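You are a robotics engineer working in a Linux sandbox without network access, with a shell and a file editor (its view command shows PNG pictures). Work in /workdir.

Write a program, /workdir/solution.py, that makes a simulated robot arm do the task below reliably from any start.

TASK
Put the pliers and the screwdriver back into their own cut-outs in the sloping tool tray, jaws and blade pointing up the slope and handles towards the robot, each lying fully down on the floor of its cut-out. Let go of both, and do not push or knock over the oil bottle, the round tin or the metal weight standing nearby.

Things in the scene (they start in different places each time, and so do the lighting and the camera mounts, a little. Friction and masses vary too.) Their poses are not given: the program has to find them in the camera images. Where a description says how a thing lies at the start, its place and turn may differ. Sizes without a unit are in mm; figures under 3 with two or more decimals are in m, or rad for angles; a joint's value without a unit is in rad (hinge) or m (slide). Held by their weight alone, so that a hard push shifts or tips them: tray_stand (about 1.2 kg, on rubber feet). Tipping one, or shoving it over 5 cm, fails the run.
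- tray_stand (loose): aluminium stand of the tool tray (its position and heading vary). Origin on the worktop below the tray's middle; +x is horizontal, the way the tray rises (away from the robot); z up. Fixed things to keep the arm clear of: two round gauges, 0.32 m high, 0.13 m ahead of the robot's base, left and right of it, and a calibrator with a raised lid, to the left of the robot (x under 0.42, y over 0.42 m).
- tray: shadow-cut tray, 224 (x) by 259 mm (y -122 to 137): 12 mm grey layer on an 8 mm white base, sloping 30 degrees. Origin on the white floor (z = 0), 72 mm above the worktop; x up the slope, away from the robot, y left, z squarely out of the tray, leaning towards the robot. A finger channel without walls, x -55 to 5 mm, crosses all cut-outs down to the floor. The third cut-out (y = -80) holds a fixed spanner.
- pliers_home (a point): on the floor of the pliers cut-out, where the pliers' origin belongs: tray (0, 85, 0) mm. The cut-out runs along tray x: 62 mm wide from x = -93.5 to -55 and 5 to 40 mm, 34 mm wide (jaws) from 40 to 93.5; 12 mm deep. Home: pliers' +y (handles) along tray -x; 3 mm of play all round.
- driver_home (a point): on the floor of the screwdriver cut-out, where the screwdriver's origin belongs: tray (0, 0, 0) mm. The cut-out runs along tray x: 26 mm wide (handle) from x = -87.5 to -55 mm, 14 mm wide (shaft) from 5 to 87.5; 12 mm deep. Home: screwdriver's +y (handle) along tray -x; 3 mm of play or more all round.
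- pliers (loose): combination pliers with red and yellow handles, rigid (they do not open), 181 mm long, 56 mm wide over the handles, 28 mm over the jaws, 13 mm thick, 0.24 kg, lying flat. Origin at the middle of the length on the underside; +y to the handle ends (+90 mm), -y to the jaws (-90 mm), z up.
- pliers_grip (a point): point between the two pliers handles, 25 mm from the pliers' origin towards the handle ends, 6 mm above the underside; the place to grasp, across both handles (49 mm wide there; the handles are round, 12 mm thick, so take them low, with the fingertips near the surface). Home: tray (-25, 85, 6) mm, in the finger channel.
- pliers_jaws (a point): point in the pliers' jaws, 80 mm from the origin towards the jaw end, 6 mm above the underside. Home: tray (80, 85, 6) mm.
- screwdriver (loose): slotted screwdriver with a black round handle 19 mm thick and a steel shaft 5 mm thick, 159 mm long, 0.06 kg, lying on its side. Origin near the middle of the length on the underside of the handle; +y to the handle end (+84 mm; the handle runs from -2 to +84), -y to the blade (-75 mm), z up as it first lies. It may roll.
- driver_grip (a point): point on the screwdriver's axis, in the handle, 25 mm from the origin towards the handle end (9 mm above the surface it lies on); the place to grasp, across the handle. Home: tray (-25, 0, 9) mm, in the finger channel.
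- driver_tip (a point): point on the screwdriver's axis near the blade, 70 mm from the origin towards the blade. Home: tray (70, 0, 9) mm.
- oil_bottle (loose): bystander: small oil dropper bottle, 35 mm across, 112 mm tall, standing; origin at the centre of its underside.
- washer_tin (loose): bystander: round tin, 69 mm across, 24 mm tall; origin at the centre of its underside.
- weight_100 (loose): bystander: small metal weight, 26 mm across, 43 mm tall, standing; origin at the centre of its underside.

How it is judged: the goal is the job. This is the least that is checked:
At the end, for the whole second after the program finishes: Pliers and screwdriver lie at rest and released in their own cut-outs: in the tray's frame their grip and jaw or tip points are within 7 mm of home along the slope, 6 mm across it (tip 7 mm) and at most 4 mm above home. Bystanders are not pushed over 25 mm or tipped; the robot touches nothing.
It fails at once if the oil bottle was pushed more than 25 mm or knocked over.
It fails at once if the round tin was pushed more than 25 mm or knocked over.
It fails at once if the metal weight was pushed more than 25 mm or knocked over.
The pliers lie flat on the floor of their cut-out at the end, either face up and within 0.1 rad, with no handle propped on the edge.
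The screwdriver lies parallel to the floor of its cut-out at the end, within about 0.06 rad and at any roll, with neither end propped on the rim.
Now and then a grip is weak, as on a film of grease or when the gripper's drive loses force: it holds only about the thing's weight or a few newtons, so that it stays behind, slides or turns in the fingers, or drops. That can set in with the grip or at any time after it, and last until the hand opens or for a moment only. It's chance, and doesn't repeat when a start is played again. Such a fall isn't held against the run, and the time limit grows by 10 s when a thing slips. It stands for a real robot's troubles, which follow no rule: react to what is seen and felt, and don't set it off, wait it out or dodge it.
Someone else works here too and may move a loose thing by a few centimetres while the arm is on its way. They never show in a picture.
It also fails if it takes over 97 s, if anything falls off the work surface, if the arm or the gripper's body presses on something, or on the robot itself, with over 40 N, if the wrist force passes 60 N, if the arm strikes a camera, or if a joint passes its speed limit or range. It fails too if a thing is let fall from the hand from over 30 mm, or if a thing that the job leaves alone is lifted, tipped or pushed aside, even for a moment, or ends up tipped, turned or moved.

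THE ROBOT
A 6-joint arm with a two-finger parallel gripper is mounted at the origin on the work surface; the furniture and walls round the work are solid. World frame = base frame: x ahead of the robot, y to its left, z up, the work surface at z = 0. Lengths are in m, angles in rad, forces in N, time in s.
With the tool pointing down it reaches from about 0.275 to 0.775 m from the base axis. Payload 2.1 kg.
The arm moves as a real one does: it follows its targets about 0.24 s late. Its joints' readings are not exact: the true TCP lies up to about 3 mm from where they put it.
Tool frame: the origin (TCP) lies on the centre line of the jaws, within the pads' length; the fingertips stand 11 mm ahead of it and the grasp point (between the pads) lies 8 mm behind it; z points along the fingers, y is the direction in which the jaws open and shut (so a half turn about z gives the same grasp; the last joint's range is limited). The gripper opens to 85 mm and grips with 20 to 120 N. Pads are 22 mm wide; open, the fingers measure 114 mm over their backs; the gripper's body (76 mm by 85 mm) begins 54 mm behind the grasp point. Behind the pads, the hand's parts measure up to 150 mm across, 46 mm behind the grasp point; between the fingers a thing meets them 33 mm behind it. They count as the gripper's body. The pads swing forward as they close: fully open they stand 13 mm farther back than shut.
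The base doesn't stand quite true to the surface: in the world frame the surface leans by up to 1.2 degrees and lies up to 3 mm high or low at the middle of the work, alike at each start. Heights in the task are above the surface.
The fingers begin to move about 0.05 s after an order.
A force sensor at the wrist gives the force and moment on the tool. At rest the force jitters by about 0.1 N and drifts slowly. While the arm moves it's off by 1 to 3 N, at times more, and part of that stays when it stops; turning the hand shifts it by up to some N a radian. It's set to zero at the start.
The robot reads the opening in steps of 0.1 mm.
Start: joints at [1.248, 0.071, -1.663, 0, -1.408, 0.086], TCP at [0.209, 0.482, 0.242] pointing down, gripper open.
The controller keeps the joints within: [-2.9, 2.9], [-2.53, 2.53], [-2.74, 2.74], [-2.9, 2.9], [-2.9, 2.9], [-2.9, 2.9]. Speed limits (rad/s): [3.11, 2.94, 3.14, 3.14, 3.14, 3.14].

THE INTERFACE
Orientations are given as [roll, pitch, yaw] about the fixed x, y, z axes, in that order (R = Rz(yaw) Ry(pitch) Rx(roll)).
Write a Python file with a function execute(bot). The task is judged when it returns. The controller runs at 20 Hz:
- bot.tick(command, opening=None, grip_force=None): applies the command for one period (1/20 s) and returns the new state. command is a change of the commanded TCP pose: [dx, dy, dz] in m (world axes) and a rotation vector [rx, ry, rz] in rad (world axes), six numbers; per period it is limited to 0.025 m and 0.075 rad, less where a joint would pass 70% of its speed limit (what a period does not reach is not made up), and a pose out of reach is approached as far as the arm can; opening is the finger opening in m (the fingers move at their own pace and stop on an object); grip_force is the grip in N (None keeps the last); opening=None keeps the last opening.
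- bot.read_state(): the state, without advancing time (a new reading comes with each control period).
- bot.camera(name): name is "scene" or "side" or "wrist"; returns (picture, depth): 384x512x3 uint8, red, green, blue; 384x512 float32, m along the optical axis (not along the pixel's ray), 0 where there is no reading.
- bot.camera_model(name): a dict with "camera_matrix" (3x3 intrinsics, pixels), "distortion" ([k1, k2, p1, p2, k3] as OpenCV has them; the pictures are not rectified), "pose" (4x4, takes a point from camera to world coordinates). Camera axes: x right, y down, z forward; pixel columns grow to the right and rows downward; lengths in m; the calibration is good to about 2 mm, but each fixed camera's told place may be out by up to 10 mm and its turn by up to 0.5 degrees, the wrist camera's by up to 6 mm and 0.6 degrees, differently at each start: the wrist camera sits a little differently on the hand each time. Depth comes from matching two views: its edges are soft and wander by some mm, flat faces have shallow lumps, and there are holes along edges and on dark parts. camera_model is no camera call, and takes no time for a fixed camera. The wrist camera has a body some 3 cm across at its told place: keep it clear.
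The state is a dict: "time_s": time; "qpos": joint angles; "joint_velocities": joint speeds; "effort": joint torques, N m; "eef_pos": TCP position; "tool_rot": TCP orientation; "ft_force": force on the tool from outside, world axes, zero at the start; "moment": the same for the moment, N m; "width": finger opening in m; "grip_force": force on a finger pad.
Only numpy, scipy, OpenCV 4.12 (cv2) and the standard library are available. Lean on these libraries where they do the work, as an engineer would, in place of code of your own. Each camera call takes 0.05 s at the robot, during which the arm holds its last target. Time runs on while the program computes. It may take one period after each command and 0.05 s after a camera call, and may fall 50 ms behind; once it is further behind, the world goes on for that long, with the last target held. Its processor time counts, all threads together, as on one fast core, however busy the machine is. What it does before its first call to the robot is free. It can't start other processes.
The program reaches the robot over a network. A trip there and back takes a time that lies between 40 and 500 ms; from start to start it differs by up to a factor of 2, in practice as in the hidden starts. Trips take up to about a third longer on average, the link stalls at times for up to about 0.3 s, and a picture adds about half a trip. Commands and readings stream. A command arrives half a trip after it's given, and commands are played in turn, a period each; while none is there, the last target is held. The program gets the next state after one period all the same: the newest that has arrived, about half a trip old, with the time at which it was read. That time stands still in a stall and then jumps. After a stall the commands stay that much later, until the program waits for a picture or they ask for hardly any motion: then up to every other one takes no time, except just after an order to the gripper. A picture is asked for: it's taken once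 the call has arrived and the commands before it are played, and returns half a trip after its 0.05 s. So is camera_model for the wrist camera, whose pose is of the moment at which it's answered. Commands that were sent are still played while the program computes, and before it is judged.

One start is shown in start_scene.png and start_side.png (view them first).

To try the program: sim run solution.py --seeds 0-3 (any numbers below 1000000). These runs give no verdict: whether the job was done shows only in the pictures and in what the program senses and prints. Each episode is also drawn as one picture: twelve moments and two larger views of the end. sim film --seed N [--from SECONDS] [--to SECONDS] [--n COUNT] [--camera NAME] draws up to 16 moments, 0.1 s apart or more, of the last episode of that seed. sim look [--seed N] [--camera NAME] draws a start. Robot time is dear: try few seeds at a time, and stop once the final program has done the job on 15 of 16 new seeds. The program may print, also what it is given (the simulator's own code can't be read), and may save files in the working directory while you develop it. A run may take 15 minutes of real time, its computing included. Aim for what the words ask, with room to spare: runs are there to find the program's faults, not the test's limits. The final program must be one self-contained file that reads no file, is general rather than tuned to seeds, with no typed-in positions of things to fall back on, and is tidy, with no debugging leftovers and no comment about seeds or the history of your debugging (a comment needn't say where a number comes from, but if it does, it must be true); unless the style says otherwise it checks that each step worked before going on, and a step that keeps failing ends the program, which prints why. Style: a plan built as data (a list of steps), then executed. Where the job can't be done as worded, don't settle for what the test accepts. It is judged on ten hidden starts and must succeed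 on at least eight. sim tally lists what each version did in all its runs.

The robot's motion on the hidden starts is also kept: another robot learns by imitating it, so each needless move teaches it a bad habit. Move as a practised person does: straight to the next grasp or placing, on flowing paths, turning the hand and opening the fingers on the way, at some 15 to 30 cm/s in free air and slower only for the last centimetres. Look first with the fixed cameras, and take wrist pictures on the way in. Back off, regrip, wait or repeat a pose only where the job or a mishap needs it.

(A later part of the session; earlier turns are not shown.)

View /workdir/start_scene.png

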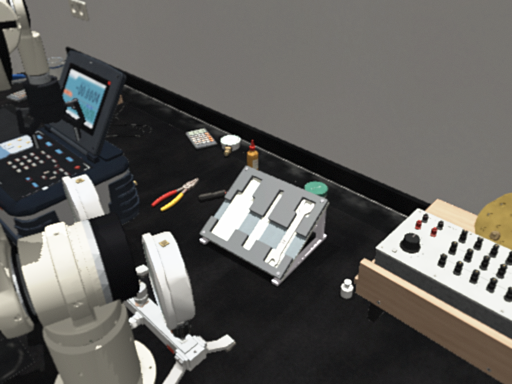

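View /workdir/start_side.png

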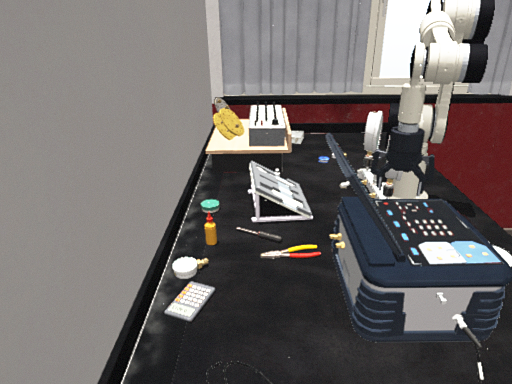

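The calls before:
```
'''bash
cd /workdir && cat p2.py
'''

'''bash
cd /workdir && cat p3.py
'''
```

```text


# ------------------------------------------------------------------------------- planning

Block = namedtuple("Block", "frame half_size rounding")     # a box with rounded edges

FIXTURES = (
    Block(pose(0.197, 0.565, 0.09), (0.13, 0.16, 0.09), 0.03),                      # calibrator
    Block(pose(0.326, 0.565, 0.292, pitch=34 * DEG), (0.016, 0.143, 0.115), 0.0),   # its lid
    Block(pose(0.13, 0.19, 0.125), (0.0, 0.0, 0.125), 0.08),                        # left gauge
    Block(pose(0.13, -0.075, 0.125), (0.0, 0.0, 0.125), 0.08))                      # right gauge

ARM_RADIUS = 0.047
CAMERA_PLACE = (0.082, 0.0, 0.131)      # on the hand
MOST_ELBOW_BEND = 2.66
LEAST_ELBOW_BEND = 0.35


def tray_block(tray):
    return Block(tray @ pose(y=7.5 * MM, z=-0.048), (0.112, 0.13, 0.06), 0.0)


def bottle_block(place):
    return Block(pose(*place, 0.047), (0.0, 0.0, 0.047), 0.018)


def tool_block(tool, frame):
    return Block(frame, (tool.tip_x, tool.holds[0].width / 2, tool.shape.top), 0.0)


def block_distance(block, points):
    return box_distance(apply(inv(block.frame), points), block.half_size) - block.rounding


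def arm_balls(hands):
    """For each hand frame, the centres of balls that fill forearm and wrist, and the elbow's bend."""
    upper, fore, shoulder_z, shoulder_y, wrist_y, flange = 0.3464, 0.5053, 0.291, 0.0087, 0.054, 0.3122
    wrist = hands[:, :3, 3] + flange * hands[:, :3, 2]
    motor = np.cross(UP, wrist)
    for _ in range(4):          # the hand hangs to one side of the forearm, along the wrist motor's axis
        motor /= norm(motor, axis=1, keepdims=True)
        fore_end = wrist + wrist_y * motor
        turn = np.arctan2(fore_end[:, 1], fore_end[:, 0]) - np.arcsin(shoulder_y / norm(fore_end[:, :2], axis=1))
        out = np.column_stack([np.cos(turn), np.sin(turn), 0 * turn])
        shoulder = shoulder_z * UP + shoulder_y * np.cross(UP, out)
        span = norm(fore_end - shoulder, axis=1)
        rise = (np.arcsin((fore_end[:, 2] - shoulder_z) / span)
                + np.arccos(np.clip((upper ** 2 + span ** 2 - fore ** 2) / (2 * upper * span), -1, 1)))[:, None]
        forward = (fore_end - shoulder - upper * (np.cos(rise) * out + np.sin(rise) * UP)) / fore
        motor = np.cross(hands[:, :3, 2], forward)
    motor /= norm(motor, axis=1, keepdims=True)
    spots = [(0, back) for back in np.linspace(0, 0.4, 11)]
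    spots += [(0.06, 0), (0.03, 0), (-0.05, 0), (0.045, 0.05), (0.03, 0.1)]
    centres = np.stack([fore_end + aside * motor - back * forward for aside, back in spots], axis=1)
    return centres, np.arccos(np.clip((span ** 2 - upper ** 2 - fore ** 2) / (2 * upper * fore), -1, 1))


def hand_balls(width, held=None):
    """Balls (x, y, z, radius) that fill the hand, its camera and the points it holds."""
    balls = [(0, 0, z, ARM_RADIUS) for z in np.linspace(0.095, 0.275, 6)] + [(*CAMERA_PLACE, 0.02)]
    for side in (-1, 1):
        balls += [(0, side * (width / 2 + 0.002), z, 0.013) for z in (0.003, 0.02)]
        balls += [(0, side * (width / 2 + 0.012), 0.05, 0.022), (0, side * 0.05, 0.085, 0.022)]
    if held is not None:
        balls += [(*point, 0.008) for point in held]
    return np.array(balls)


def clearances(hands, balls, blocks):
    """Room between the robot and each block, for each hand frame; last, the elbow's room to move."""
    arm, bend = arm_balls(hands)
    centres = np.concatenate([arm, apply_each(hands, balls[:, :3])], axis=1)
    radii = np.r_[np.full(arm.shape[1], ARM_RADIUS), balls[:, 3]]
    room = [(block_distance(block, centres) - radii).min(axis=1) for block in blocks]
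    return np.column_stack(room + [0.03 + 0.3 * np.minimum(MOST_ELBOW_BEND - bend, bend - LEAST_ELBOW_BEND)])


def hand_room(hands, width, cloud):
    """Room between the hand, drawn as boxes, and a cloud of points, for each hand frame."""
    if not len(cloud):
        return np.full(len(hands), 1.0)
    half, tip = width / 2, -tip_reach(width)
    boxes = (((-0.011, half, tip), (0.011, half + 0.008, tip + 0.04)),                  # pad
             ((-0.011, half, tip + 0.007), (0.011, half + 0.0145, tip + 0.04)),         # finger
             ((-0.02, 0, tip + 0.04), (0.02, half + 0.022, 0.07)),                      # links
             ((-0.015, 0, tip + 0.048), (0.015, half + 0.032, 0.07)),
             ((-0.015, 0, 0.062), (0.015, max(0.063, half + 0.032), 0.08)),
             ((-0.015, 0, 0.076), (0.015, 0.068, 0.112)),                               # knuckles
             ((-0.038, 0, 0.06), (0.038, 0.043, 0.16)))                                 # body
    local = np.float32(apply_each(inv(hands), cloud))
    room = norm(local - np.float32(CAMERA_PLACE), axis=2).min(axis=1) - 0.025
    local[..., 1] = np.abs(local[..., 1])
    for low, high in np.float32(boxes):
        room = np.minimum(room, box_distance(local - (low + high) / 2, (high - low) / 2).min(axis=1))
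    return room


def pad_corners(width):
    return np.array(list(product((-PAD_HALF, PAD_HALF), (-width / 2 - 7 * MM, width / 2 + 7 * MM),
                                 (-tip_reach(width),))))


def lowest_pad(in_tool, width):
    """Height of the fingertips over a tool's underside, with the hand at the given frame in the tool's."""
    return apply(in_tool, pad_corners(width))[:, 2].min()


def fits_channel(in_tool, width):
    """Whether the pads will stand in the tray's finger channel when the tool is at home."""
    along = apply(in_tool, pad_corners(width))[:, 0]
    return along.min() > CHANNEL[0] + 2.5 * MM and along.max() < CHANNEL[1] - 2 * MM


Grip = namedtuple("Grip", "frame width opening seats cost")     # frame: the hand's in the tool's


def list_grips(tool):
    """The ways to take a tool, the cheapest first.

    The hand leans out over the tool, which keeps the wrist off the calibrator's lid, and off
    the gauges at the tray.  A grip that cannot seat the tool only serves to move it into the open.
    """
    grips = []
    for hold in tool.holds:
        for opening, turn, roll, lean in product(hold.openings, hold.turns, hold.rolls, range(0, 32, 2)):
            frame = pose(hold.x, hold.y, tool.axis_z, turn * DEG, roll=roll * DEG) @ pose(pitch=lean * DEG)
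            lowest = min(lowest_pad(frame, hold.width), lowest_pad(frame, opening))
            frame = frame @ pose(z=(tool.tip_gap - lowest) / frame[2, 2])
            seats = fits_channel(frame, hold.width)
            cost = (hold.cost + hold.openings.index(opening) + (0 if seats else 15)
                    + abs(lean - 10) / 12 + (max(lean - 20, 0) / 3) ** 2 + (roll / 8) ** 2 + (turn / 15) ** 2)
            grips.append(Grip(frame, hold.width, opening, seats, cost))
    return sorted(grips, key=lambda grip: grip.cost)


GRIPS = {tool: list_grips(tool) for tool in TOOLS}


def choose_grip(tool, lying, home, blocks, cloud):
    """The cheapest grip that leaves room both where the tool lies and at its home, or None."""
    def crowding(room, wanted, least):
        return np.where(room < least, np.inf, (4 * np.maximum(wanted - room, 0) / wanted) ** 2)

    best, best_cost = None, np.inf
    for start in range(0, len(GRIPS[tool]), 40):
        grips = GRIPS[tool][start:start + 40]
        if grips[0].cost >= best_cost:
            break
        frames, widest = np.array([grip.frame for grip in grips]), max(grip.opening for grip in grips)
        bases = [lying @ pose(z=z) for z in (0, 0.03, 0.06, 0.09)] + [home @ pose(z=0.065)]
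        room = clearances(np.concatenate([base @ frames for base in bases]), hand_balls(widest), blocks)
        room = room.min(axis=1).reshape(len(bases), -1)
        room[-1, [not grip.seats for grip in grips]] = np.inf
        costs = [grip.cost for grip in grips] + crowding(room.min(axis=0), 0.025, 0.008)
        for index in np.argsort(costs):
            if costs[index] < best_cost:
                room = hand_room(np.array(bases[:2]) @ frames[index], grips[index].opening, cloud).min()
                cost = costs[index] + crowding(room, 0.007, 0.0)
                if cost < best_cost:
                    best, best_cost = grips[index], cost
    return best


def plan_path(start, goal, leave, arrive, balls, blocks, margins):
    """A smooth path of pose vectors that leaves and arrives along the given offsets.

    Its two middle control points give way only as far as the blocks' margins ask.
    Returns None if no clear path is found.
    """
    leave, arrive = np.r_[leave, 0, 0, 0], np.r_[arrive, 0, 0, 0]
    first = [start, start + 0.4 * leave, start + leave] if leave.any() else [start]
    last = [goal + arrive, goal + 0.4 * arrive, goal] if arrive.any() else [goal]
    middle = np.linspace(first[-1], last[0], 4)[1:3]
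    knots = np.r_[0, 0, np.linspace(0, 1, len(first) + len(last) + 1), 1, 1]

    def path(detour, count):                # detour: x, y, z and lean, for both middle points
        bent = middle.copy()
        bent[:, [0, 1, 2, 4]] += detour.reshape(2, 4) * (1, 1, 1, 4)
        return BSpline(knots, np.vstack([first, bent, last]), 2)(np.linspace(0, 1, count))

    def room(vectors):
        return clearances(frames_of(vectors), balls, blocks)

    # Near its ends the path cannot have much more room than the ends themselves.
    direct, ends = np.zeros(8), np.array([start, goal])
    at_ends = room(ends)
    from_ends = norm(path(direct, 30)[:, :3] - ends[:, None, :3], axis=2, keepdims=True)
    wanted = np.minimum(np.r_[margins, 0.03], (at_ends[:, None] + 0.3 * from_ends).min(axis=0))
    on_way_out = room(np.linspace(start, start + 0.7 * leave, 8))
    least = np.minimum(np.vstack([at_ends, on_way_out]).min(axis=0) - 6 * MM, 8 * MM)

    def shortfall(detour):
        return np.maximum(wanted - room(path(detour, 30)), 0).ravel()

    def is_clear(detour):
        return (room(path(detour, 60)) > least).all()

    if shortfall(direct).max() < 2 * MM and is_clear(direct):
        return path(direct, 200)
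    for guess, stiffness in (((0, -0.05, 0.03, 0), 0.06), ((0.04, 0, 0.1, 0.03), 0.03), ((0, -0.12, 0.1, 0), 0.02)):
        detour = least_squares(lambda d: np.r_[shortfall(d), stiffness * d], np.tile(guess, 2),
                               x_scale=0.05, ftol=0.02, xtol=0.02, max_nfev=12).x
        if is_clear(detour):
            return path(detour, 200)
    return None


def straight_down(start, goal, normal):
    """A path that lines up with the goal first and comes in along `normal`."""
    height = (start - goal)[:3] @ normal
    above = [goal + np.r_[share * height * normal, 0, 0, 0] for share in (0.75, 0.45)]
    return BSpline([0, 0, 0, 0.5, 1, 1, 1], np.array([start, *above, goal]), 2)(np.linspace(0, 1, 120))


# --------------------------------------------------------------------------------- motion

PERIOD = 0.05
FREE_SPEED = 0.27
CREEP_SPEED = 0.04
ACCELERATION = 0.7
TURN_LENGTH = 0.22       # a turn of one radian counts as a move of this length


def timed(path, speed, creep):
    """The path, sampled once a period; it slows for bends, and for the last `creep` metres."""
    scaled = path * (1, 1, 1, TURN_LENGTH, TURN_LENGTH, TURN_LENGTH)
    distance = np.r_[0, np.cumsum(norm(np.diff(scaled, axis=0), axis=1))]
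    if distance[-1] < 0.1 * MM:
        return path[-1:]
    along, step = np.linspace(0, distance[-1], 150, retstep=True)
    even = np.column_stack([np.interp(along, distance, column) for column in path.T])
    bend = norm(np.gradient(np.gradient(even[:, :3], step, axis=0), step, axis=0), axis=1)
    limit = np.minimum(speed, np.sqrt(1.5 * ACCELERATION / (bend + 1e-6)))
    limit[along > along[-1] - creep] = CREEP_SPEED
    limit[[0, -1]] = 0
    speeds = np.sqrt(limit ** 2 + 2 * ACCELERATION * np.abs(along[:, None] - along)).min(axis=1)
    times = np.r_[0, np.cumsum(2 * step / (speeds[1:] + speeds[:-1]))]
    ticks = np.linspace(0, times[-1], int(np.ceil(times[-1] / PERIOD)) + 1)[1:]
    return np.column_stack([np.interp(ticks, times, column) for column in even.T])


def target_of(hand):
    """The hand's pose vector, its yaw counted from the way the arm points."""
    vector = vector_of(hand)
    outward = np.arctan2(vector[1], vector[0])
    vector[3] = outward + (vector[3] - outward + np.pi) % (2 * np.pi) - np.pi
    return vector


class Arm:
    """The robot, driven by pose vectors of the hand."""

    def __init__(self, bot):
        self.bot = bot
        self.state = bot.read_state()
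        self.target = target_of(hand_pose(self.state))
        self.opening = self.state["width"]
        self.order = {}                     # for the gripper; it goes out with the next command

    @property
    def force(self):
        return np.array(self.state["ft_force"])

    def tick(self, target):
        turn = Rotation.from_euler("ZYX", target[3:]) * Rotation.from_euler("ZYX", self.target[3:]).inv()
        self.state = self.bot.tick(np.r_[target[:3] - self.target[:3], turn.as_rotvec()], **self.order)
        self.target, self.order = target, {}

    def play(self, targets, watch):
        """Send one target a period; `watch` is called after each and may raise."""
        for target in targets:
            self.tick(target)
            if watch:
                watch()

    def follow(self, path, speed=FREE_SPEED, creep=0.0, watch=None):
        self.play(timed(path, speed, creep), watch)

    def wait(self, periods, watch=None):
        self.play([self.target] * periods, watch)

    def arrive(self, within, watch=None):
        """Let the arm catch up.  If it stays short, take the place it reached as the target."""
        for _ in range(30):
            reached = target_of(hand_pose(self.state))
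            miss = reached - self.target
            if norm(miss[:3]) + TURN_LENGTH * norm(miss[3:]) < within:
                return
            self.wait(1, watch)
        self.target = reached

    def yield_to_contact(self):
        """Take back the commands that the arm is still pushing towards."""
        away = self.force / norm(self.force)
        goal = target_of(hand_pose(self.state)) + np.r_[5 * MM * away, 0, 0, 0]
        miss = goal - self.target
        periods = 1 + int(max(norm(miss[:3]) / 0.015, norm(miss[3:]) / 0.05))
        self.play(np.linspace(self.target, goal, periods + 1)[1:], None)

    def set_gripper(self, opening, force=None):
        self.opening, self.order = opening, {"opening": opening, "grip_force": force}

    def open(self, opening):
        self.set_gripper(opening)
        self.wait(1)
        self.see_open()

    def see_open(self):
        """Wait until the fingers have the opening that was ordered; returns whether they do."""
        for _ in range(30):
            if self.state["width"] > self.opening - 3 * MM:
                return True
            self.wait(1)
        return False

    def close(self, force):
        """Close until the fingers press fully or have come to rest."""
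        start = self.state["width"]
        self.set_gripper(0.0, force)
        for _ in range(25):
            self.wait(1)
            if self.state["width"] < start - 2 * MM:
                break
        self.rest_fingers(enough=0.8 * force)

    def rest_fingers(self, enough=np.inf):
        """Wait until the fingers stand still, or press with `enough`."""
        since = self.state
        for _ in range(40):
            if abs(self.state["width"] - since["width"]) > 0.3 * MM:
                since = self.state
            if self.state["grip_force"] > enough or self.state["time_s"] - since["time_s"] > 0.25:
                return
            self.wait(1)
```

```text


# -------------------------------------------------------------------------------- the job

LOOK_HEIGHT = 0.075      # of the hand over its grasp, when the tool is measured
HOVER_HEIGHT = 0.05      # of the tool over its cut-out's floor, when both are measured
SEAT_GAP = 1.2 * MM
WAY_OUT = 0.055          # straight rise from a grasp or a placing
BUMP_FORCE = 10.0        # in free air
PRESS_FORCE = 20.0       # where a light touch is to be expected
SQUEEZE_FORCE = 40.0     # until a tool is lifted, as the closing pads press it down
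WEAK_FORCE = 12.0        # on a pad; less than this is no grip to rely on
MOST_FAILURES = 4
NO_OFFSET = np.zeros(3)
NO_CLOUD = np.zeros((0, 3))


class Mishap(Exception):
    """A step did not work; `remedy` is the key of the steps that follow instead."""

    def __init__(self, reason, remedy, tool=None):
        super().__init__(reason)
        self.remedy, self.tool = remedy, tool


class Job:
    """What is known of the scene, and the steps.  Each step takes the tool it works on."""

    def __init__(self, bot):
        self.bot, self.arm = bot, Arm(bot)
        self.lens = self.mount = None       # of the wrist camera
        self.table, self.tray, self.bottle = np.eye(4), None, None
        self.lying = {}                     # tool -> where it was last seen
        self.stowed = set()
        self.grip = None                    # the grip chosen for the tool in work
        self.held = None                    # that tool's frame in the hand's
        self.free_force = self.arm.force    # the sensor's reading when last at rest in free air
        self.way_out = NO_OFFSET            # straight part with which the next move has to begin

    # ---- seeing

    def fixed_view(self, name):
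        model = self.bot.camera_model(name)
        return View(*self.bot.camera(name), Lens(model), np.asarray(model["pose"]))

    def look(self, within=3 * MM, watch=None):
        """Take a wrist picture and update worktop and tray; returns it, and whether the tray was seen."""
        self.arm.arrive(within, watch)
        picture, depth = self.bot.camera("wrist")
        self.arm.state = self.bot.read_state()
        hand, self.free_force = hand_pose(self.arm.state), self.arm.force
        view = View(picture, depth, self.lens, hand @ self.mount)
        view.blank_hand(hand, self.arm.state["width"])
        self.table = find_table(view, self.table)
        seen = False
        if share_in_sight(TRAY, view, self.tray) > 0.3:
            fit = find_tray(view, self.tray)
            tilt = np.arccos(fit.frame[:3, 2] @ self.table[:3, 2])
            seen = is_good(fit) and abs(tilt - TRAY_SLOPE) < 3 * DEG
            if seen:
                self.tray = fit.frame
        return view, seen

    def home(self, tool):
        return self.tray @ pose(y=tool.home_y)

    def is_home(self, tool, frame):
        """Whether a tool lies within the play of its cut-out, and down on the floor."""
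        local = inv(self.home(tool)) @ unrolled(tool, frame, self.tray[:3, 2])
        ends = np.array([(-0.07, 0, tool.axis_z), (0.07, 0, tool.axis_z)])
        miss = apply(local, ends) - ends
        return (np.abs(miss) < (8 * MM, 6 * MM, 3.5 * MM)).all() and abs(vector_of(local)[5]) < 0.08

    def on_table(self, frame):
        """The frame laid flat on the worktop, or None if it does not lie there."""
        x, y, z, yaw, pitch, roll = vector_of(inv(self.table) @ frame)
        flat = abs(z) < 3 * MM and max(abs(pitch), abs(roll)) < 4 * DEG
        return self.table @ pose(x, y, yaw=yaw) if flat else None

    def note_lying(self, tool, frame):
        """Remember where a tool lies; one that fell into its own cut-out is done with."""
        flat = self.on_table(unrolled(tool, frame, self.table[:3, 2]))
        self.lying[tool] = frame if flat is None else flat
        if self.is_home(tool, frame):
            self.stowed.add(tool)

    def spot(self, tool):
        """Search a whole wrist picture for a tool, on the worktop and on the tray; returns whether it is there."""
        view, tray_seen = self.look()
        solid = above_supports(view, self.table, self.tray if tray_seen else None)
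        bases = [self.table @ pose(*self.arm.target[:2])] + ([self.tray @ pose(z=6 * MM)] if tray_seen else [])
        fits = [find_tool(tool, view, solid, base, reach=0.26, turn=np.pi) for base in bases]
        fits = [fit for fit in fits if is_good(fit) and fit.coverage > 0.5]
        if fits:
            self.note_lying(tool, max(fits, key=lambda fit: fit.agreement).frame)
        return bool(fits)

    def measure_held(self, tool, view):
        """Update the tool's frame in the hand; it has to be fit to be seated from there."""
        hand = view.camera @ inv(self.mount)
        solid = above_supports(view, self.table, self.tray, by=8 * MM)
        grip_x = inv(self.held)[0, 3]
        x, y, z = cv2.split(view.in_frame(hand @ self.held @ pose(grip_x, 0, tool.shape.top - 2 * MM)))
        front = solid & view.smooth & (np.abs(y) < 0.03) & (x > -0.02) & (np.abs(np.hypot(x, z) - 0.075) < 0.045)
        droop = np.median(np.arctan2(-z, x)[front]) if front.sum() > 100 else 0.0
        guess = hand @ self.held @ about_axis(tool, grip_x, pitch=droop * (abs(droop) > 5 * DEG))
        fit = find_tool(tool, view, solid, guess, reach=0.04, turn=20 * DEG)
        if not is_good(fit):
            raise Mishap("it is not to be seen in the hand", "slipped")
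        self.held = unrolled(tool, inv(hand) @ fit.frame, UP)

        in_tool, width = inv(self.held), self.grip.width
        room = clearances((self.home(tool) @ in_tool)[None], hand_balls(width), FIXTURES).min()
        if not fits_channel(in_tool, width) or lowest_pad(in_tool, width) < -4 * MM or room < 8 * MM:
            raise Mishap("it cannot be seated as it lies in the hand", "askew")

    def things_around(self, tool, view):
        """Points of whatever stands higher than a lying tool's underside, near it."""
        frame = self.lying[tool]
        least = 2 * MM if self.on_table(frame) is None else 5 * MM
        local = view.in_frame(frame)[::2, ::2]
        near = (view.smooth[::2, ::2] & (local[..., 2] > least) & (np.abs(local[..., :2]) < (0.17, 0.11)).all(axis=2)
                & ((tool.shape.read(tool.shape.distance, local) > 4 * MM) | (local[..., 2] > tool.shape.top + 6 * MM))
                & (tool.shape.read(tool.shape.distance, view.cut(frame, tool.shape.rim)[::2, ::2]) > 2 * MM))
        _, first, counts = np.unique(np.floor(local[near] / (4 * MM)).astype(int) @ (1, 1000, 1000000),
                                     return_index=True, return_counts=True)
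        return view.points[::2, ::2][near][first[counts > 1]]

    # ---- moving

    def standing_blocks(self):
        return list(FIXTURES) + ([] if self.bottle is None else [bottle_block(self.bottle)])

    def ground_blocks(self):
        return [tray_block(self.tray), Block(self.table @ pose(z=-0.5), (2, 2, 0.5), 0.0)]

    def tool_blocks(self, but):
        return [tool_block(tool, frame) for tool, frame in self.lying.items() if tool is not but]

    def roomy_spot(self, tool, in_tool):
        """A near place on the worktop where the tool can be laid down and taken up again."""
        spots = self.table @ frames_of(np.array(list(product(
            np.arange(0.48, 0.61, 0.02), np.arange(0.2, 0.51, 0.02), [0], np.array([-20, 0]) * DEG, [0], [0]))))
        blocks = self.standing_blocks() + [tray_block(self.tray)] + self.tool_blocks(but=tool)
        room = np.inf
        for frame in (in_tool, GRIPS[tool][0].frame):
            balls = hand_balls(GRIPS[tool][0].opening, apply(inv(frame), tool.shape.body[::12]))
            for height in (0, 0.05):
                room = np.minimum(room, clearances(spots @ pose(z=height) @ frame, balls, blocks).min(axis=1))
        best = (np.minimum(room, 0.03) - 0.03 * norm(spots[:, :2, 3] - self.arm.target[:2], axis=1)).argmax()
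        if room[best] < 5 * MM:
            raise Mishap("there is no room to put it down", "stop")
        return spots[best]

    def travel(self, goal, arrive=NO_OFFSET, tool=None, watch=None):
        """Move through free air to a hand frame, with `tool` in the hand if one is given."""
        held = None if tool is None else apply(self.held, tool.shape.body[::12] - (0, 0, 3 * MM))
        balls = hand_balls(max(self.arm.opening, self.arm.state["width"]) if tool is None else self.grip.width, held)
        blocks = self.standing_blocks() + self.ground_blocks()
        margins = [0.03] * (len(blocks) - 2) + [0.04, 0.05]
        path = plan_path(self.arm.target, target_of(goal), self.way_out, arrive, balls, blocks, margins)
        if path is None:
            raise Mishap("there is no clear way for the arm", "stop")
        self.way_out = NO_OFFSET
        self.arm.follow(path, watch=watch)

    def go_down(self, goal, normal, settle, watch):
        """Come in along `normal`, and give the arm `settle` periods to catch up."""
        self.way_out = WAY_OUT * normal
        self.arm.follow(straight_down(self.arm.target, target_of(goal), normal), 0.18, creep=10 * MM, watch=watch)
        self.arm.wait(settle, watch)
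        self.arm.arrive(9 * MM, watch)

    def back_out(self, watch=None):
        rise, self.way_out = np.r_[1.2 * self.way_out, 0, 0, 0], NO_OFFSET
        if rise.any():
            self.arm.follow(np.array([self.arm.target, self.arm.target + rise]), watch=watch)

    def guard(self, remedy, holding=False, firmly=False, bump=BUMP_FORCE):
        """A watch for bumps, for the slip of a tool that is held, and for a weak grip if it should be firm.

        Over the tray a weak grip is put up with, as the cut-out is then the nearest place to lay the tool.
        """
        start, weak_since = self.arm.target[:3], None

        def watch():
            nonlocal weak_since
            state = self.arm.state
            pressing = holding and norm(state["eef_pos"] - start) < 5 * MM
            if norm(self.arm.force - self.free_force) > (SQUEEZE_FORCE if pressing else bump):
                self.arm.yield_to_contact()
                raise Mishap("the hand bumped into something", remedy)
            if not holding:
                return
            if state["width"] < 0.65 * self.grip.width:
                raise Mishap("it slipped in the fingers", "slipped")
            weak = firmly and state["grip_force"] < WEAK_FORCE
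            weak_since = (weak_since or state["time_s"]) if weak else None
            over_tray = abs(apply(inv(self.tray), self.arm.target[:3])[1]) < 0.18
            if weak and state["time_s"] - weak_since > 0.12 and not over_tray:
                raise Mishap("the grip has gone weak", "slipped")
        return watch

    # ---- steps

    def survey(self, _):
        """Find everything roughly with the fixed cameras, and calibrate the wrist camera."""
        scene, side = self.fixed_view("scene"), self.fixed_view("side")
        picture, _ = self.bot.camera("wrist")
        model = self.bot.camera_model("wrist")
        self.arm.state = self.bot.read_state()
        self.lens = Lens(model)
        told = inv(hand_pose(self.arm.state)) @ np.asarray(model["pose"])
        self.mount, contrast = calibrate_wrist(picture, self.lens, told, self.arm.state["width"])
        if contrast < 0.1:
            raise Mishap("the finger pads do not show in the wrist picture", "survey")

        tables = {view: find_table(view, np.eye(4)) for view in (scene, side)}
        rough = sketch_tray(scene, tables[scene])
        fit = None if rough is None else find_tray(scene, rough, enough=0.55)
        if fit is None or fit.agreement < 0.45:
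            raise Mishap("the tray is not to be seen", "survey")
        self.tray = pose(*fit.frame[:2, 3], TRAY_HEIGHT, vector_of(fit.frame)[3], -TRAY_SLOPE)

        scores = dict.fromkeys(TOOLS, 0.5)
        for view in (side, scene):
            if self.bottle is None:
                self.bottle = sketch_bottle(view, tables[view])
            if min(scores.values()) < 0.8:
                for tool, (frame, score) in sketch_tools(view, tables[view], self.tray).items():
                    if score > scores[tool]:
                        scores[tool], self.lying[tool] = score, pose(*frame[:2, 3], yaw=vector_of(frame)[3])
        if len(self.lying) < len(TOOLS):
            raise Mishap("a tool is not to be seen on the worktop", "survey")

    def approach(self, tool):
        """Go above the tool with the fingers ready, measure it, and choose the grip."""
        for _ in range(3):
            expected = self.lying[tool]
            grip = choose_grip(tool, expected, self.home(tool), self.standing_blocks(), NO_CLOUD) or GRIPS[tool][0]
            above = np.array([expected @ pose(z=z) @ grip.frame for z in np.arange(LOOK_HEIGHT, 0.2, 0.01)])
            room = clearances(above, hand_balls(grip.opening), [tray_block(self.tray), *FIXTURES]).min(axis=1)
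            self.arm.set_gripper(grip.opening)
            self.travel(above[np.minimum(room, 0.02).argmax()], watch=self.guard("lost"))

            view, tray_seen = self.look()
            solid = above_supports(view, self.table, self.tray if tray_seen else None)
            fit = find_tool(tool, view, solid, expected, reach=0.08, turn=45 * DEG)
            if not is_good(fit):
                raise Mishap("it is not where it was seen before", "lost")
            self.note_lying(tool, fit.frame)
            if fit.coverage > 0.6 and norm(fit.frame[:3, 3] - expected[:3, 3]) < 0.05:
                break
        self.grip = choose_grip(tool, self.lying[tool], self.home(tool), self.standing_blocks(),
                                self.things_around(tool, view))
        if self.grip is None:
            raise Mishap("there is no room for the hand round it", "later")

    def grasp(self, tool):
        """Go down round the tool, aiming a little low, as the arm is slow over its last millimetre."""
        lying = self.lying[tool]
        self.arm.set_gripper(self.grip.opening)
        self.go_down(lying @ pose(z=-0.8 * MM) @ self.grip.frame, lying[:3, 2], 5,
                     self.guard("lost", bump=PRESS_FORCE))
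        self.held = unrolled(tool, inv(self.grip.frame), UP)

    def close(self, tool):
        """Close the fingers, and feel that they hold the tool firmly."""
        self.arm.close(tool.force)
        state = self.arm.state
        if abs(state["width"] / self.grip.width - 1) > 0.35:
            self.arm.open(self.grip.opening)
            raise Mishap("the fingers did not close on it", "lost")
        if state["grip_force"] < WEAK_FORCE:
            self.arm.open(self.grip.opening)
            raise Mishap("the grip is weak", "regrip")
        if not self.grip.seats:
            raise Mishap("it lies too tight for a grip that can seat it", "askew")

    def carry(self, tool):
        """Bring the tool above its cut-out, and measure it and the tray in one picture."""
        for _ in range(3):
            expected = self.home(tool)
            watch = self.guard("doubt", holding=True, firmly=True)
            self.travel(expected @ pose(z=HOVER_HEIGHT) @ inv(self.held), tool=tool, watch=watch)
            view, tray_seen = self.look(watch=watch)
            watch()
            if not tray_seen:
                raise Mishap("the tray is not where it was seen before", "doubt")
            self.measure_held(tool, view)
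            if norm(self.home(tool)[:3, 3] - expected[:3, 3]) < 0.025:
                break

    def seat(self, tool):
        """Lower the tool into its cut-out, a little towards the wall that it will rest against."""
        gap = max(SEAT_GAP, 1.8 * MM - lowest_pad(inv(self.held), self.grip.width))
        self.lying[tool] = self.home(tool)
        self.go_down(self.home(tool) @ pose(x=-1 * MM, z=gap) @ inv(self.held), self.tray[:3, 2], 3,
                     self.guard("doubt", holding=True, bump=PRESS_FORCE))

    def let_go(self, tool):
        """Open the fingers a little and draw them straight out."""
        self.arm.set_gripper(self.grip.width + 16 * MM)
        self.arm.wait(3)
        self.back_out()
        if not self.arm.see_open():
            raise Mishap("the fingers did not open", "stop")

    def inspect(self, tool):
        """See that this tool, and any put back before, lies in its cut-out."""
        view, tray_seen = self.look(within=0.02)
        if not tray_seen:
            raise Mishap("the tray is not where it was seen before", "lost")
        solid = above_supports(view, self.table, self.tray)
        for each in [tool, *(self.stowed - {tool})]:
            fit = refine(each.shape, view, solid, self.home(each), free_roll=not each.round)
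            if is_good(fit) and self.is_home(each, fit.frame):
                self.stowed.add(each)
            else:
                self.stowed.discard(each)
                raise Mishap("it does not lie in its cut-out", "lost", each)

    # ---- steps that put a mishap right

    def look_again(self, tool):
        """After a surprise with the tool in hand: rise, and measure it and the tray afresh."""
        watch = self.guard("doubt", holding=True)
        self.way_out = self.way_out if self.way_out.any() else WAY_OUT * UP
        self.back_out(watch)
        view, _ = self.look(watch=watch)
        watch()
        self.measure_held(tool, view)

    def find(self, tool):
        """Look for a tool that fell or was moved: from here, from higher up, then round the tray."""
        if self.arm.opening == 0:
            self.arm.open(max(self.arm.state["width"] + 12 * MM, GRIPS[tool][0].opening))
        self.back_out()
        if self.spot(tool):
            return
        for x, y, _ in (self.arm.target[:3], *apply(self.tray, [(-0.12, 0.06, 0), (0, 0.32, 0), (0.12, 0, 0)])):
            by_lid = y > 0.25
            lookout = pose(max(x, 0.48 if by_lid else 0.36), y, 0.21, pitch=8 * DEG if by_lid else 0)
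            self.travel(lookout, watch=self.guard("lost"))
            if self.spot(tool):
                return
        raise Mishap("it is nowhere to be seen", "stop")

    def lower(self, tool):
        """After a slip: if anything is still between the fingers, lower it onto what lies beneath."""
        self.arm.rest_fingers()
        if self.arm.state["width"] < 1.5 * MM:
            return
        path = self.arm.target - np.outer(np.arange(0, 0.25, 2 * MM), np.r_[UP, 0, 0, 0])
        blocks = self.standing_blocks() + self.ground_blocks() + self.tool_blocks(but=tool)
        room = clearances(frames_of(path), hand_balls(self.grip.width), blocks).min(axis=1)
        path = path[:max(np.argmax(room < min(room[0], 6 * MM)), 1)]
        beneath = path[-1, :3] - 0.03 * UP
        if min(block_distance(block, beneath) for block in self.ground_blocks()) > 0:
            raise Mishap("there is no room to lower it here", "askew")
        self.way_out = WAY_OUT * UP
        self.arm.set_gripper(0.0, force=20.0)
        self.arm.follow(path, 0.06, creep=15 * MM, watch=self.guard("lost"))
        self.arm.wait(4)

    def put_down(self, tool):
        """Lay the tool on the worktop; if it has turned in the fingers, its low end first."""
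        grip_x, _, _, _, held_lean, _ = vector_of(inv(self.held))
        lean = np.clip(held_lean, 4 * DEG, 32 * DEG)
        in_tool = about_axis(tool, grip_x, pitch=lean - held_lean) @ inv(self.held)
        in_tool = shifted(in_tool, max(SEAT_GAP, MM - lowest_pad(in_tool, self.grip.width)) * UP)
        spot = self.roomy_spot(tool, in_tool)
        low_end = np.sign(lean - held_lean) * tool.tip_x
        arc = [spot @ about_axis(tool, low_end, pitch=droop) @ about_axis(tool, grip_x, pitch=-droop) @ in_tool
               for droop in np.linspace(lean - held_lean, 0, 15)]
        self.way_out = WAY_OUT * UP
        self.travel(shifted(arc[0], 0.012 * UP), 0.04 * UP, tool, self.guard("slipped", holding=True))
        self.lying[tool], self.way_out = spot, WAY_OUT * UP
        self.arm.set_gripper(0.0, force=20.0)
        self.arm.follow(np.array([self.arm.target, *map(target_of, arc)]), 0.07, creep=15 * MM,
                        watch=self.guard("lost", bump=PRESS_FORCE))
        self.arm.wait(4)


FETCH = (Job.approach, Job.grasp, Job.close)
STOW = (Job.carry, Job.seat, Job.let_go, Job.inspect)

# What replaces a tool's remaining steps after a mishap; "later" goes to the end of the plan.
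REMEDIES = {
    "survey": (Job.survey,),
    "regrip": (Job.close, *STOW),
    "lost": (Job.find, *FETCH, *STOW),
    "askew": (Job.put_down, Job.let_go, *FETCH, *STOW),
    "slipped": (Job.lower, Job.find, *FETCH, *STOW),
    "doubt": (Job.look_again, *STOW),
    "later": (*FETCH, *STOW),
}

Step = namedtuple("Step", "action tool")


def make_plan(job):
    """The tool nearer to the tray goes first, so that neither is carried over the other where it lies."""
    order = sorted(TOOLS, key=lambda tool: norm(job.lying[tool][:2, 3] - job.tray[:2, 3]))
    return [Step(action, tool) for tool in order for action in FETCH + STOW]


def run(job, plan):
    """Carry out a list of steps, mending it after each mishap; returns whether it came to its end."""
    failures = Counter()
    while plan:
        step = plan.pop(0)
        if step.tool in job.stowed and step.action is not Job.inspect:
            continue
        try:
            step.action(job, step.tool)
        except Mishap as mishap:
            tool = mishap.tool or step.tool
            failures[step] += 1
            print(f"{job.arm.state['time_s']:.1f} s, {step.action.__name__}"
                  f"{', ' + tool.name if tool else ''}: {mishap}")
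            if mishap.remedy == "stop" or failures[step] >= MOST_FAILURES:
                print(f"Giving up: {mishap}.")
                return False
            remedy = [Step(action, tool) for action in REMEDIES[mishap.remedy]]
            rest = [other for other in plan if other.tool is not tool]
            plan = rest + remedy if mishap.remedy == "later" else remedy + rest
    return True


def execute(bot):
    job = Job(bot)
    if not run(job, [Step(Job.survey, None)]):
        return
    if run(job, make_plan(job)):
        print("Both tools lie in their cut-outs.")
```

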